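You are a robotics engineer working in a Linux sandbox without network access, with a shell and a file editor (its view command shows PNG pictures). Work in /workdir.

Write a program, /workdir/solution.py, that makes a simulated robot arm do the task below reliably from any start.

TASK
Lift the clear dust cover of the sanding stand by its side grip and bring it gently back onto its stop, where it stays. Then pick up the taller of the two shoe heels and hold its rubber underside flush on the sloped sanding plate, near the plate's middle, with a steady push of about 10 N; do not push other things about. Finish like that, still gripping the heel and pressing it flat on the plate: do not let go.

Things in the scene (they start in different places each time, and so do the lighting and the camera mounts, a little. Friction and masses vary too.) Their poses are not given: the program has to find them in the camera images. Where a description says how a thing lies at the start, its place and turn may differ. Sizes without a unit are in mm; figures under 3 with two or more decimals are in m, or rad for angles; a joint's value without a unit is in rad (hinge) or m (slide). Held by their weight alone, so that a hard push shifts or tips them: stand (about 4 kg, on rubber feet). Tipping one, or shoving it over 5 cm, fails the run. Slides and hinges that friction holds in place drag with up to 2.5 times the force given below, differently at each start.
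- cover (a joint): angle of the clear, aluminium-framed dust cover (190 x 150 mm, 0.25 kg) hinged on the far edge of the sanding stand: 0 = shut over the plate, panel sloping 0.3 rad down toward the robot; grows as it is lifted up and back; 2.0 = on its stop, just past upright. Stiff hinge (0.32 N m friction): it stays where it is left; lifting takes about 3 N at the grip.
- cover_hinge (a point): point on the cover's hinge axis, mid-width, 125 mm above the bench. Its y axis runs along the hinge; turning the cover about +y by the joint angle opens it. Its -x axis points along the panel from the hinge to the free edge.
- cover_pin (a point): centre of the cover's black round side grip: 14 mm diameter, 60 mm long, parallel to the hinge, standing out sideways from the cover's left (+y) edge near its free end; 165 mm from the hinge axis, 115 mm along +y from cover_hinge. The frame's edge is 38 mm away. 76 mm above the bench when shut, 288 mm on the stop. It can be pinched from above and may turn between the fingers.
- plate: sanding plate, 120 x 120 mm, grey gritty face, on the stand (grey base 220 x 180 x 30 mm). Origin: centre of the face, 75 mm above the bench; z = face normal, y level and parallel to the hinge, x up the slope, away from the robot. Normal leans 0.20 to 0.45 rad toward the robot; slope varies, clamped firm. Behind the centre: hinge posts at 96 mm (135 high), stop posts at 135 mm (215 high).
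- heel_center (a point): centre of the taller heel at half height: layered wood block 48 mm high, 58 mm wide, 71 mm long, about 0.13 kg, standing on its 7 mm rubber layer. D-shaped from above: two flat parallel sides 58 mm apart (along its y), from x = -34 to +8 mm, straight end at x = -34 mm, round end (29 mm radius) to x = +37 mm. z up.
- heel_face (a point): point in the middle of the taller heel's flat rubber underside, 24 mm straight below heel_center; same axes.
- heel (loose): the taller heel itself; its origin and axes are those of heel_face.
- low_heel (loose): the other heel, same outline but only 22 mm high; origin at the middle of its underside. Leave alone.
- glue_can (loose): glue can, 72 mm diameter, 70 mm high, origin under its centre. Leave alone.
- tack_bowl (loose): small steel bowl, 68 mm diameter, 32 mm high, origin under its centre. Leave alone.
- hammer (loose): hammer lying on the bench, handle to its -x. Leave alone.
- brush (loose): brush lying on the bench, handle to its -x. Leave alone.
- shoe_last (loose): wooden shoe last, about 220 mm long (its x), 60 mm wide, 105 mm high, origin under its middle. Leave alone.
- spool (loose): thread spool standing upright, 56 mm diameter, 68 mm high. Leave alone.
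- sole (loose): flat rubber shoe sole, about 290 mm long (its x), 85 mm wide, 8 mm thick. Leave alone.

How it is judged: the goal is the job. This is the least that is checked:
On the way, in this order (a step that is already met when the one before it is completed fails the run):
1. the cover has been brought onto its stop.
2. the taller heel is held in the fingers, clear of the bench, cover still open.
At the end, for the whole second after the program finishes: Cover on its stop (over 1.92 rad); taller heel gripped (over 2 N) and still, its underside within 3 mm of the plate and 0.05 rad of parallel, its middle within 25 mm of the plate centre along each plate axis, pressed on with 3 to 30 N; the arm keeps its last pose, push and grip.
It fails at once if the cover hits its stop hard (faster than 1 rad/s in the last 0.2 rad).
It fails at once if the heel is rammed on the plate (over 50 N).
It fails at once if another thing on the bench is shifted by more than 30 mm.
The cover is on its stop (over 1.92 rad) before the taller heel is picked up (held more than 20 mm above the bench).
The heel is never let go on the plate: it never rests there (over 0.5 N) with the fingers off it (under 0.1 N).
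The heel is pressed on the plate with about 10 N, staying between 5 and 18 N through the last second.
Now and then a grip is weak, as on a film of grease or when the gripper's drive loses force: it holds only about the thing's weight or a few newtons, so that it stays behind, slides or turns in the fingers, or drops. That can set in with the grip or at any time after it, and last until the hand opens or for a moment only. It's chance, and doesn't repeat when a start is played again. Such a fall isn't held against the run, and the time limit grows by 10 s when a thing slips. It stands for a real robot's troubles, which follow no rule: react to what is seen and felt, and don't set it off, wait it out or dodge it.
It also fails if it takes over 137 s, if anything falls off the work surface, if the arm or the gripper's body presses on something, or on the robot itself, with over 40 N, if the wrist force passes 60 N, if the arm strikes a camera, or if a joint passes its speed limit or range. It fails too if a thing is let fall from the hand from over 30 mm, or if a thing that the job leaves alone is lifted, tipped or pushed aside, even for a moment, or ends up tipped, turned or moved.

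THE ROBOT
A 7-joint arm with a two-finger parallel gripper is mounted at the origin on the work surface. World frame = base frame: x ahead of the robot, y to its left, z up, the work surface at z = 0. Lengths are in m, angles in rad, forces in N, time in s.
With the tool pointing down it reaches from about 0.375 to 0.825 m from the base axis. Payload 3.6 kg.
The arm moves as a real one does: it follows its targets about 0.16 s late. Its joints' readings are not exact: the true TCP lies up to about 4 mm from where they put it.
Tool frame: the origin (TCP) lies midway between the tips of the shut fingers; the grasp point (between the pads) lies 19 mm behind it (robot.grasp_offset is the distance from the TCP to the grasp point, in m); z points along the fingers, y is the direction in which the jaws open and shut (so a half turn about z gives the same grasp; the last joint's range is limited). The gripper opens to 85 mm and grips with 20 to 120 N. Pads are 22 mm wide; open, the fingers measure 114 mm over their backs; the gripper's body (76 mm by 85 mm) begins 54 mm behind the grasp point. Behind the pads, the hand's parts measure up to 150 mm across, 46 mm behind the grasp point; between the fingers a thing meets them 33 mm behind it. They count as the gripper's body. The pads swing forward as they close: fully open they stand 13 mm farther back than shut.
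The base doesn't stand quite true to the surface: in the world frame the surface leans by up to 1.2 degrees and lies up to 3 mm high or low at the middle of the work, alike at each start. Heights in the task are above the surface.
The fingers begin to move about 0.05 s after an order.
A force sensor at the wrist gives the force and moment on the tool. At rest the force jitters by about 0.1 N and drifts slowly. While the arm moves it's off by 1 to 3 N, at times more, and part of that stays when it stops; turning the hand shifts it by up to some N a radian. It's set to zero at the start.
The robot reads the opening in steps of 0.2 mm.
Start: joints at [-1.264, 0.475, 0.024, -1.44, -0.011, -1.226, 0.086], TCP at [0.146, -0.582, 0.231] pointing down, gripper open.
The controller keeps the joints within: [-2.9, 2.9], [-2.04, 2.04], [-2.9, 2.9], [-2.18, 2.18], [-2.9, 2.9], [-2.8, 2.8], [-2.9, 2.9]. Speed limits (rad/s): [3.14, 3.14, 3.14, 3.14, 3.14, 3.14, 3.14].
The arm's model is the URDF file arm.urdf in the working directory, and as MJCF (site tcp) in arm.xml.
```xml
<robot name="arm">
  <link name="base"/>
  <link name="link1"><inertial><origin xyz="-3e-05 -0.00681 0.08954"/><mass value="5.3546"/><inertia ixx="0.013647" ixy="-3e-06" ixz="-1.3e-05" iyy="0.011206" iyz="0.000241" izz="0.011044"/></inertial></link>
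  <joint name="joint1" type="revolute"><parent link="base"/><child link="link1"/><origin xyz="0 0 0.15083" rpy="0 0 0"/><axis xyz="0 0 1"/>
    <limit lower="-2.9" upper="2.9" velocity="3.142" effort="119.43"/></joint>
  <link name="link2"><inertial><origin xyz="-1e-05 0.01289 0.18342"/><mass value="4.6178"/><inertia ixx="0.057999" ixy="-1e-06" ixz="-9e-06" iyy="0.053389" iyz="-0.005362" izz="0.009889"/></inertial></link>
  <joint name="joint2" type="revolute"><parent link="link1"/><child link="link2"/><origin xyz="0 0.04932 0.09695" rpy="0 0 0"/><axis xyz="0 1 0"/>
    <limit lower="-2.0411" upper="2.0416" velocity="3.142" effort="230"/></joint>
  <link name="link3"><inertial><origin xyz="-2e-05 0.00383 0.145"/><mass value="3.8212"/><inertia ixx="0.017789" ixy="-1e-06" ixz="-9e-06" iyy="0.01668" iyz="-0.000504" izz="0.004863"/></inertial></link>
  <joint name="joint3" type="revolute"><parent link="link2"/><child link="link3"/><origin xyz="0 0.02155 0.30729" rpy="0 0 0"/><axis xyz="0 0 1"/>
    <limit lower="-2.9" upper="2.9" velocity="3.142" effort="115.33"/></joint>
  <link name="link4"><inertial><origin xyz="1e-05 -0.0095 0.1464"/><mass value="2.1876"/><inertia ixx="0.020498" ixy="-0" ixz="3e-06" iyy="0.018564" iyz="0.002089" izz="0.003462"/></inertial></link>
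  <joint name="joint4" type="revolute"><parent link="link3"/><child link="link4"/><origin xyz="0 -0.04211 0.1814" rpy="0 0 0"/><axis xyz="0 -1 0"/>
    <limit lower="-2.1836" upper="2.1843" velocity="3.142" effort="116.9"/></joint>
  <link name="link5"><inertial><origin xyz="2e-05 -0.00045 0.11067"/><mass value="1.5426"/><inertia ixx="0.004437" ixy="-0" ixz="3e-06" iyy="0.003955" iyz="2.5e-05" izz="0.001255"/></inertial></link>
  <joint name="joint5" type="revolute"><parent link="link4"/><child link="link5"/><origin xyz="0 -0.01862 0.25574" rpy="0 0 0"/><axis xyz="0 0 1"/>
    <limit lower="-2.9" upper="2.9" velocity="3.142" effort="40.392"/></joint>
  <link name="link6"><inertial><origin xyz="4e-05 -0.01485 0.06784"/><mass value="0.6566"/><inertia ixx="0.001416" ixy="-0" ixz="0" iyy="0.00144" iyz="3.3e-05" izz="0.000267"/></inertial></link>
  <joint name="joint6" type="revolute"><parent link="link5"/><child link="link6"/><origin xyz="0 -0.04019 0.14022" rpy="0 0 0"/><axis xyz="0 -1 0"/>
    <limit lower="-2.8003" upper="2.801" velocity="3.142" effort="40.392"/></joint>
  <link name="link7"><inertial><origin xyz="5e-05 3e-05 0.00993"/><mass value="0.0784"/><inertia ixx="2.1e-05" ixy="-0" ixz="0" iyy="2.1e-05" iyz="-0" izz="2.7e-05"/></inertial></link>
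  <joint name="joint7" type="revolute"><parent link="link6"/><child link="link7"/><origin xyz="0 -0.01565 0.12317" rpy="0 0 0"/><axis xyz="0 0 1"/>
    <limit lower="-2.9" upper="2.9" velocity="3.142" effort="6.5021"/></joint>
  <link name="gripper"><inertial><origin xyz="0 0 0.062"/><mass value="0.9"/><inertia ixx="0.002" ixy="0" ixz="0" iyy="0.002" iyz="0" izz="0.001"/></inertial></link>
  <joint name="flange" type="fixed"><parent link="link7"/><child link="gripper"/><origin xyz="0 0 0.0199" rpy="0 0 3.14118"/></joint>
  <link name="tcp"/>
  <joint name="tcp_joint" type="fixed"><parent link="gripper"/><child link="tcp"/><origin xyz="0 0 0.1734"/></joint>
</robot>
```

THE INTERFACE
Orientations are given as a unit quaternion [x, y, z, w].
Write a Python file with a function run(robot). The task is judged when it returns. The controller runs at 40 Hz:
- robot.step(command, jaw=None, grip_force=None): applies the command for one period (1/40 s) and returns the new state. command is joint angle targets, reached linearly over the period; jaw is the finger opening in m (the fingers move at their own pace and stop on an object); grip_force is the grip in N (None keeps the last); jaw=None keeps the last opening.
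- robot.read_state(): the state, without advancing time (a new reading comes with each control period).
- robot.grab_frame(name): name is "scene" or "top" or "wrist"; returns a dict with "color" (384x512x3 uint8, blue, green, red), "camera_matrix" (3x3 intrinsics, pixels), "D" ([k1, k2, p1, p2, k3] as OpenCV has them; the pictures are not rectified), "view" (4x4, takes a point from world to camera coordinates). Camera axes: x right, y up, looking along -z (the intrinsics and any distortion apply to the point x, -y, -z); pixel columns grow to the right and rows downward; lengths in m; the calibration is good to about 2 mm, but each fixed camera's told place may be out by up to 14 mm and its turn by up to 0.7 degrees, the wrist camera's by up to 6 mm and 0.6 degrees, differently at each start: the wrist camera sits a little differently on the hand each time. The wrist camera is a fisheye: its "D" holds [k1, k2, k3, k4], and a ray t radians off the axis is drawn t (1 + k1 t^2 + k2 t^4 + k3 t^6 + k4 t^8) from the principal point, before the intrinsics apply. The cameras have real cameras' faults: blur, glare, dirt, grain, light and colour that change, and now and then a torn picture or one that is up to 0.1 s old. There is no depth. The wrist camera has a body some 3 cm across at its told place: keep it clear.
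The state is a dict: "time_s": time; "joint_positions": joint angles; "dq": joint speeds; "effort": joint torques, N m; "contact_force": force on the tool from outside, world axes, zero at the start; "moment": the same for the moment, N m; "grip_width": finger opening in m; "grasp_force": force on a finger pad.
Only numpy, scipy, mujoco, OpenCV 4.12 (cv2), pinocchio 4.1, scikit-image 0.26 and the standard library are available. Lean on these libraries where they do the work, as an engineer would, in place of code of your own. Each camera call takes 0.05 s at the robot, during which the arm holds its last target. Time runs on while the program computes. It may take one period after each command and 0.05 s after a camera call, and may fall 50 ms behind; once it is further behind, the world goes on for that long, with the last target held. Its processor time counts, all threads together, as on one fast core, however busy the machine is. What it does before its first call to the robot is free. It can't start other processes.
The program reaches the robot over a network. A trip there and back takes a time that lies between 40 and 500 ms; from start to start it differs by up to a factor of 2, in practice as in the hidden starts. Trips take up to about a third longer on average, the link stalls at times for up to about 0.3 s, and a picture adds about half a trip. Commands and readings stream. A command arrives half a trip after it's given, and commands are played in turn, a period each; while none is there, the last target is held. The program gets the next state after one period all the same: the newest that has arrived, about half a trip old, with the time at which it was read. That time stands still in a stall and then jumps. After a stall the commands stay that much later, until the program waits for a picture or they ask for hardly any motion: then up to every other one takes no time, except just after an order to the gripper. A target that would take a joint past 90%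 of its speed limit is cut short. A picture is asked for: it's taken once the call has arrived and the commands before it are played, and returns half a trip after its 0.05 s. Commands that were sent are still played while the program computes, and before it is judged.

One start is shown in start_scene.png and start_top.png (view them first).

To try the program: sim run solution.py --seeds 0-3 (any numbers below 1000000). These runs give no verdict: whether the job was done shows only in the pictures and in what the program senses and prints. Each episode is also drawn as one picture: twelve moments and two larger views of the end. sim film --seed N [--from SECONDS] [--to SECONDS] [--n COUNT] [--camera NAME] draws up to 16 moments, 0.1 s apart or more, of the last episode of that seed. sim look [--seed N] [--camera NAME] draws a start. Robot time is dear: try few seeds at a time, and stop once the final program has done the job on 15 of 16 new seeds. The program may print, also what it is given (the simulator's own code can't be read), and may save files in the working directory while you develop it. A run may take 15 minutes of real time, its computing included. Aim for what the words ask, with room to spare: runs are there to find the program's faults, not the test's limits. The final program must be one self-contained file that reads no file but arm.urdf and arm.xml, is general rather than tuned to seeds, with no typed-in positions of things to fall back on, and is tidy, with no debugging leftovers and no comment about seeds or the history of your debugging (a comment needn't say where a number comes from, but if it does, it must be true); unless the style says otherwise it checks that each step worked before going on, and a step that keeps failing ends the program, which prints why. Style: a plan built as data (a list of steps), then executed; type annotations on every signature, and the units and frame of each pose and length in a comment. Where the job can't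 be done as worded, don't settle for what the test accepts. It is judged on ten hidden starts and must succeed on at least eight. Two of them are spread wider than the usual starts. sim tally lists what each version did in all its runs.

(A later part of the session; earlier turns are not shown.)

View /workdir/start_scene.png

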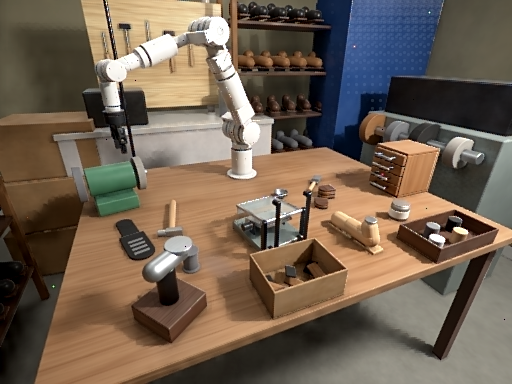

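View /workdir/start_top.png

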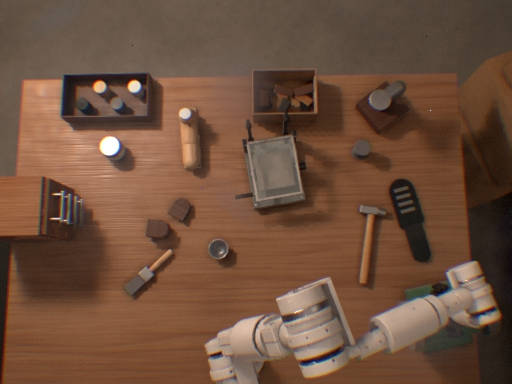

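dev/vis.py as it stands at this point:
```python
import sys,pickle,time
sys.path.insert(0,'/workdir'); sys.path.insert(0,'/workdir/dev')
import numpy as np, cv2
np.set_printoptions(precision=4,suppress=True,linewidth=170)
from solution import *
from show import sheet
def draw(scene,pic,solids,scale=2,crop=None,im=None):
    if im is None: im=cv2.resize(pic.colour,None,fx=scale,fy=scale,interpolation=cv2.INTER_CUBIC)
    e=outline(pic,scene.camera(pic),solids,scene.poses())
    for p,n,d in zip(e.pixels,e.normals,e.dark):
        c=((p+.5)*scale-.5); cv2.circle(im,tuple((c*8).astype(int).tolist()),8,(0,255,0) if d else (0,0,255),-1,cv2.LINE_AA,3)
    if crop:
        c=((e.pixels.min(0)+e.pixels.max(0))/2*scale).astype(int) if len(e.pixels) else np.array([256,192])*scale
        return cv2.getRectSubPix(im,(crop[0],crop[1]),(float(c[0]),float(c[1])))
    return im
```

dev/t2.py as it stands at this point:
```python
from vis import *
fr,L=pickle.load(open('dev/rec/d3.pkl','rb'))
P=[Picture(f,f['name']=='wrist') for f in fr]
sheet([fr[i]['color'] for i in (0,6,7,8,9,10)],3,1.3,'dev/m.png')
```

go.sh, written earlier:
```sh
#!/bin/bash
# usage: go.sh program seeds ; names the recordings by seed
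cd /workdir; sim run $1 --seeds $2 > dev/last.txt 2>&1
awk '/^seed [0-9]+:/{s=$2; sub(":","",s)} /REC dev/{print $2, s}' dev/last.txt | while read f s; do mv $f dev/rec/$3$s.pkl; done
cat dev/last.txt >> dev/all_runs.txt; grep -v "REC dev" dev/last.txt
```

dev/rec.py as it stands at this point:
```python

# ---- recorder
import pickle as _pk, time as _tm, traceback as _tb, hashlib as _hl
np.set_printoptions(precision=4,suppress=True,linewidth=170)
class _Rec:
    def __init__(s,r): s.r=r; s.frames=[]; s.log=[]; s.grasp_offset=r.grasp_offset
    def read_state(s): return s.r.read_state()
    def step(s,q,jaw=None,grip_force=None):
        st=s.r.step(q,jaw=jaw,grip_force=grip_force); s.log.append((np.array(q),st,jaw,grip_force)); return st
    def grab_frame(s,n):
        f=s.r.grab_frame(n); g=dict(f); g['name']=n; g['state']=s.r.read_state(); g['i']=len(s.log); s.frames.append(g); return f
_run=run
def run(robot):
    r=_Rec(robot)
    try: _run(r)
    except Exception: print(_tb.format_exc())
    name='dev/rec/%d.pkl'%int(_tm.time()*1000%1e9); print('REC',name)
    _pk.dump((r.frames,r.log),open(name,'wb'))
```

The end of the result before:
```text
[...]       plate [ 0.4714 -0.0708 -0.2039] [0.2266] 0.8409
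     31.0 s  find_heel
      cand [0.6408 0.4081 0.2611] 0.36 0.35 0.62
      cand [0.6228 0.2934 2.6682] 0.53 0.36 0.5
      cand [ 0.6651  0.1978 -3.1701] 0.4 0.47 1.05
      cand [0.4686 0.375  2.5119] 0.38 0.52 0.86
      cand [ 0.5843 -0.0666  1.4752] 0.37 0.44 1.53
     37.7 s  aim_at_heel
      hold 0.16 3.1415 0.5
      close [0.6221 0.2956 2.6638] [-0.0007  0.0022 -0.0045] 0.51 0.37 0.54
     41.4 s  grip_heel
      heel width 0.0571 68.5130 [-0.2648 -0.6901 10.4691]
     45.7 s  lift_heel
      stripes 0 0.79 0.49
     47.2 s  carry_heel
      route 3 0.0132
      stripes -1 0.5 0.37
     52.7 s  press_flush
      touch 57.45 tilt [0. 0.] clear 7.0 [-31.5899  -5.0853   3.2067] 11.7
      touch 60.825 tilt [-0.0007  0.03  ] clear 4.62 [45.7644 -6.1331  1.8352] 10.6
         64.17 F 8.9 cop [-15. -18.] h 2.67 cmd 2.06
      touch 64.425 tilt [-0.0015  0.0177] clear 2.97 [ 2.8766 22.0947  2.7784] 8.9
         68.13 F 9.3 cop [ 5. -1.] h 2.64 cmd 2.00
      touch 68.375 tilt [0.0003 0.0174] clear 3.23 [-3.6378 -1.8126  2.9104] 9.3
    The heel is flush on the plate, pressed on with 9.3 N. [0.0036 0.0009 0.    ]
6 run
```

```bash
cd /workdir && cat > dev/t2.py <<'E'
from vis import *
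fr,L=pickle.load(open('dev/rec/f25.pkl','rb')) if __import__('os').path.exists('dev/rec/f25.pkl') else (None,None)
print(fr is None)
ims=[]
for n,idx in (('f6',(8,9,10,17,18)),('f7',(8,9,10,12,13)),('f13',(0,6,7,8,9))):
    f=pickle.load(open(f'dev/rec/{n}.pkl','rb'))[0]; ims+=[f[i]['color'] for i in idx]
sheet(ims,5,.8,'dev/m.png')
E
python3 dev/t2.py; ls dev/rec; ls pics | tail -8
```

View /workdir/dev/m.png

```text
True
a1.pkl
a2.pkl
b1.pkl
c0.pkl
d3.pkl
d4.pkl
e3.pkl
e30.pkl
e5.pkl
f13.pkl
f28.pkl
f6.pkl
f7.pkl
f9.pkl
seat_589.pkl
look_2.png
look_3.png
look_4.png
look_5.png
look_6.png
look_7.png
look_8.png
part_0_1.png
```

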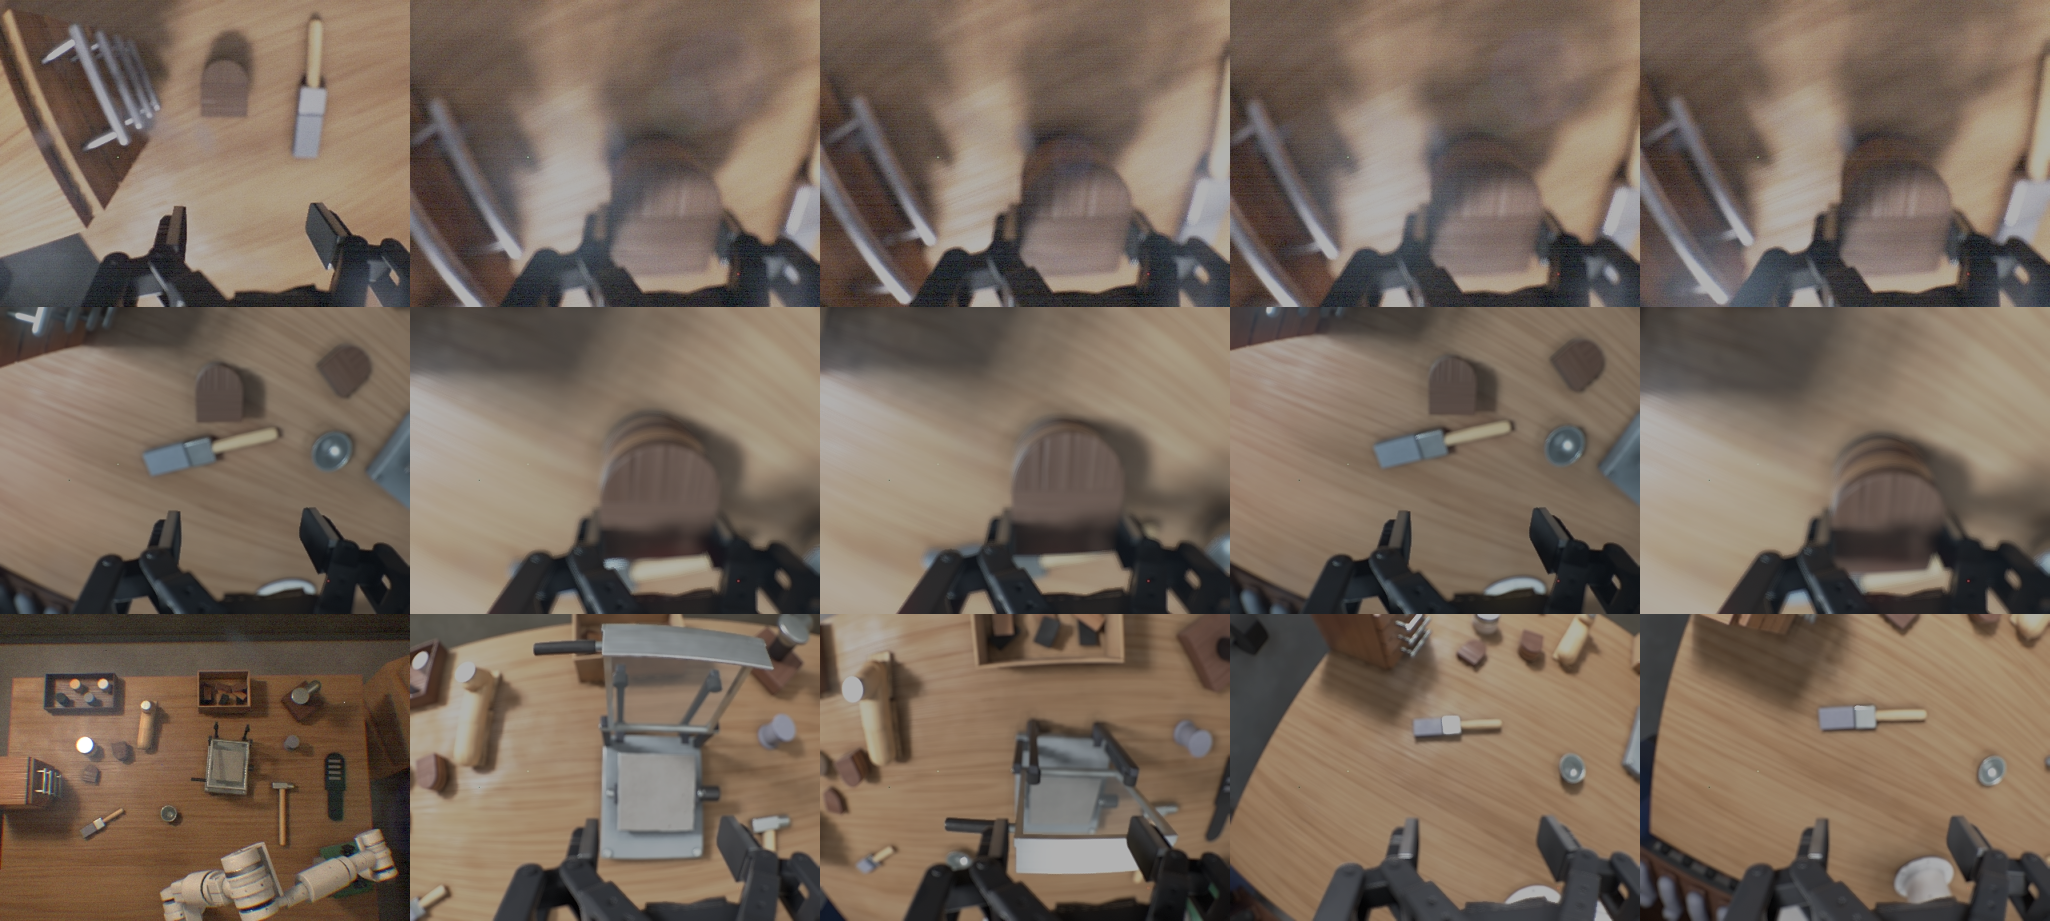

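```bash
cd /workdir && python3 - <<'E'
s=open('/workdir/dev/rec.py').read()
s=s.replace("s.frames.append(g); return f","s.frames.append(g); s.dump(); return f\n    def dump(s):\n        with open(s.name,'ab') as o: _pk.dump((s.frames[s.a:],s.log[s.b:]),o)\n        s.a,s.b=len(s.frames),len(s.log)")
s=s.replace("s.grasp_offset=r.grasp_offset","s.grasp_offset=r.grasp_offset; s.a=s.b=0; s.name='dev/rec/%d.pkl'%int(_tm.time()*1e6%1e12); print('REC',s.name)")
s=s.replace("jaw,grip_force)); return st","jaw,grip_force))\n        if len(s.log)%40==0: s.dump()\n        return st")
s=s[:s.index("    name='dev/rec")]+"    r.dump()\n"
open('/workdir/dev/rec.py','w').write(s)
open('/workdir/dev/vis.py','a').write('''
def load(n):
    F,L=[],[]
    with open(f'/workdir/dev/rec/{n}.pkl','rb') as o:
        while True:
            try: a,b=pickle.load(o)
            except Exception: break
            F+=a; L+=b
    return F,L
def pics(F): return [Picture(f,f['name']=='wrist') for f in F]
''')
E
(cat solution.py; echo "PLAN=PLAN[:2]"; cat dev/rec.py) > dev/prog.py; dev/go.sh dev/prog.py 25 g
cat > dev/t2.py <<'E'
from vis import *
F,L=load('g25'); P=pics(F); s,q=fit_stand(spot_stand(Scene(),P[0])[0],P[1:4]); print(s.values,q)
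ims=[draw(s,p,FRAME_SOLIDS+COVER_SOLIDS,2,(660,600)) for p in P[1:4]]
F,L=load('f7'); P=pics(F[:14]); s,q=fit_stand(spot_stand(Scene(),P[0])[0],P[1:4]); K=Kinematics()
for i in (8,12):
    ims.append(draw(s.changed(heel=(0.3941,0.3628,0.4039)),P[i],heel_solids(TALL),3,(660,600)))
    f=F[i]
    for l in L[f['i']-9:f['i']+3:2]: print(l[1]['time_s'],(l[0]-l[1]['joint_positions'])*1e3,l[1]['dq'][:4])
    print(f['state']['time_s'],(L[f['i']-1][0]-f['state']['joint_positions'])*1e3,(np.linalg.inv(K.forward(L[f['i']-1][0]))@np.linalg.inv(f['view']))[:3,3])
sheet(ims,3,1,'dev/m.png')
E
python3 dev/t2.py
```

View /workdir/dev/m.png

```text
seed 25: ran (11.81 s, 1.54 s of it while the program computed)
  peaks : {'wrist_N': 1.89, 'joint_speed': 0.43}
      0.0 s  survey_bench
      top [ 0.5365 -0.3095 -0.08  ] 0.5971
      0.0 s  locate_stand
      stand {'mount': ([-0.0127,  0.0029,  0.0201,  0.0202,  0.0481, -0.0911]), 'bench': ([-0.0244, -0.0374, -0.0266]), 'stand': ([ 0.5577, -0.3048,  0.0345]), 'cover': ([0.0615])} 0.4757
1 run
{'mount': array([-0.0127,  0.0029,  0.0201,  0.0202,  0.0481, -0.0911]), 'bench': array([-0.0244, -0.0374, -0.0266]), 'stand': array([ 0.5577, -0.3048,  0.0345]), 'cover': array([0.0615]), 'slope': array([0.]), 'bloom': array([0.]), 'heel': array([0., 0., 0.])} 0.47572849668439116
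41.7083 [ 25.6746   0.5509   0.2191 -31.3363   2.319   26.1998  12.3588] [ 0.2523  0.0074 -0.0054 -0.2357]
41.7667 [ 12.5529   0.2303   0.1044 -19.5039   1.3835  16.1877   6.9336] [ 0.1874  0.004   0.0004 -0.17  ]
41.8083 [  6.2216   0.0978   0.1806 -13.1984   0.8125  10.915    4.1648] [ 0.1199  0.0018 -0.003  -0.1294]
41.85 [ 2.1781  0.0217  0.1727 -8.6181  0.5603  7.0909  2.2   ] [ 0.0767  0.0015 -0.0005 -0.0907]
41.9167 [-0.8751  0.0056  0.2093 -4.2576  0.2894  3.3795  0.4562] [ 0.0224 -0.0003 -0.0014 -0.0454]
42.625 [ 1.5116  0.1185  0.2396 -0.4889 -0.1232  0.4637 -0.6162] [ 0.0115 -0.0005  0.0018  0.0011]
42.4333 [ 3.1694 -0.099   0.2444 -0.2065 -0.143   0.0209 -0.5424] [ 0.087  -0.0205 -0.1435]
52.7167 [  2.0317 -24.7115   2.8735  18.4967  -0.4597 -44.2679   5.2789] [ 0.0184 -0.2095 -0.0012  0.1488]
52.7583 [  1.3388 -16.7436   2.8606  12.8577  -0.2422 -31.1633   3.7503] [ 0.0141 -0.1695 -0.0005  0.1235]
52.8167 [  0.6424  -8.5728   2.6514   6.9925  -0.0532 -17.4713   2.1038] [ 0.0088 -0.11    0.0091  0.0796]
52.8667 [ 0.2762 -4.2987  2.1072  3.9252 -0.0377 -9.9785  1.2088] [ 0.0064 -0.0611  0.0128  0.045 ]
52.925 [ 0.0506 -1.8856  1.5294  2.0602 -0.0463 -4.9615  0.5975] [ 0.0037 -0.0239  0.0092  0.0204]
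53.7167 [-0.0915  0.3454  0.0367  0.0401 -0.0472  0.3591 -0.033 ] [ 0.0003 -0.0015  0.0016  0.0011]
53.45 [-0.0015 -0.1486  0.0847  0.0858 -0.0542  0.0167  0.0102] [ 0.0856 -0.0249 -0.1428]
```

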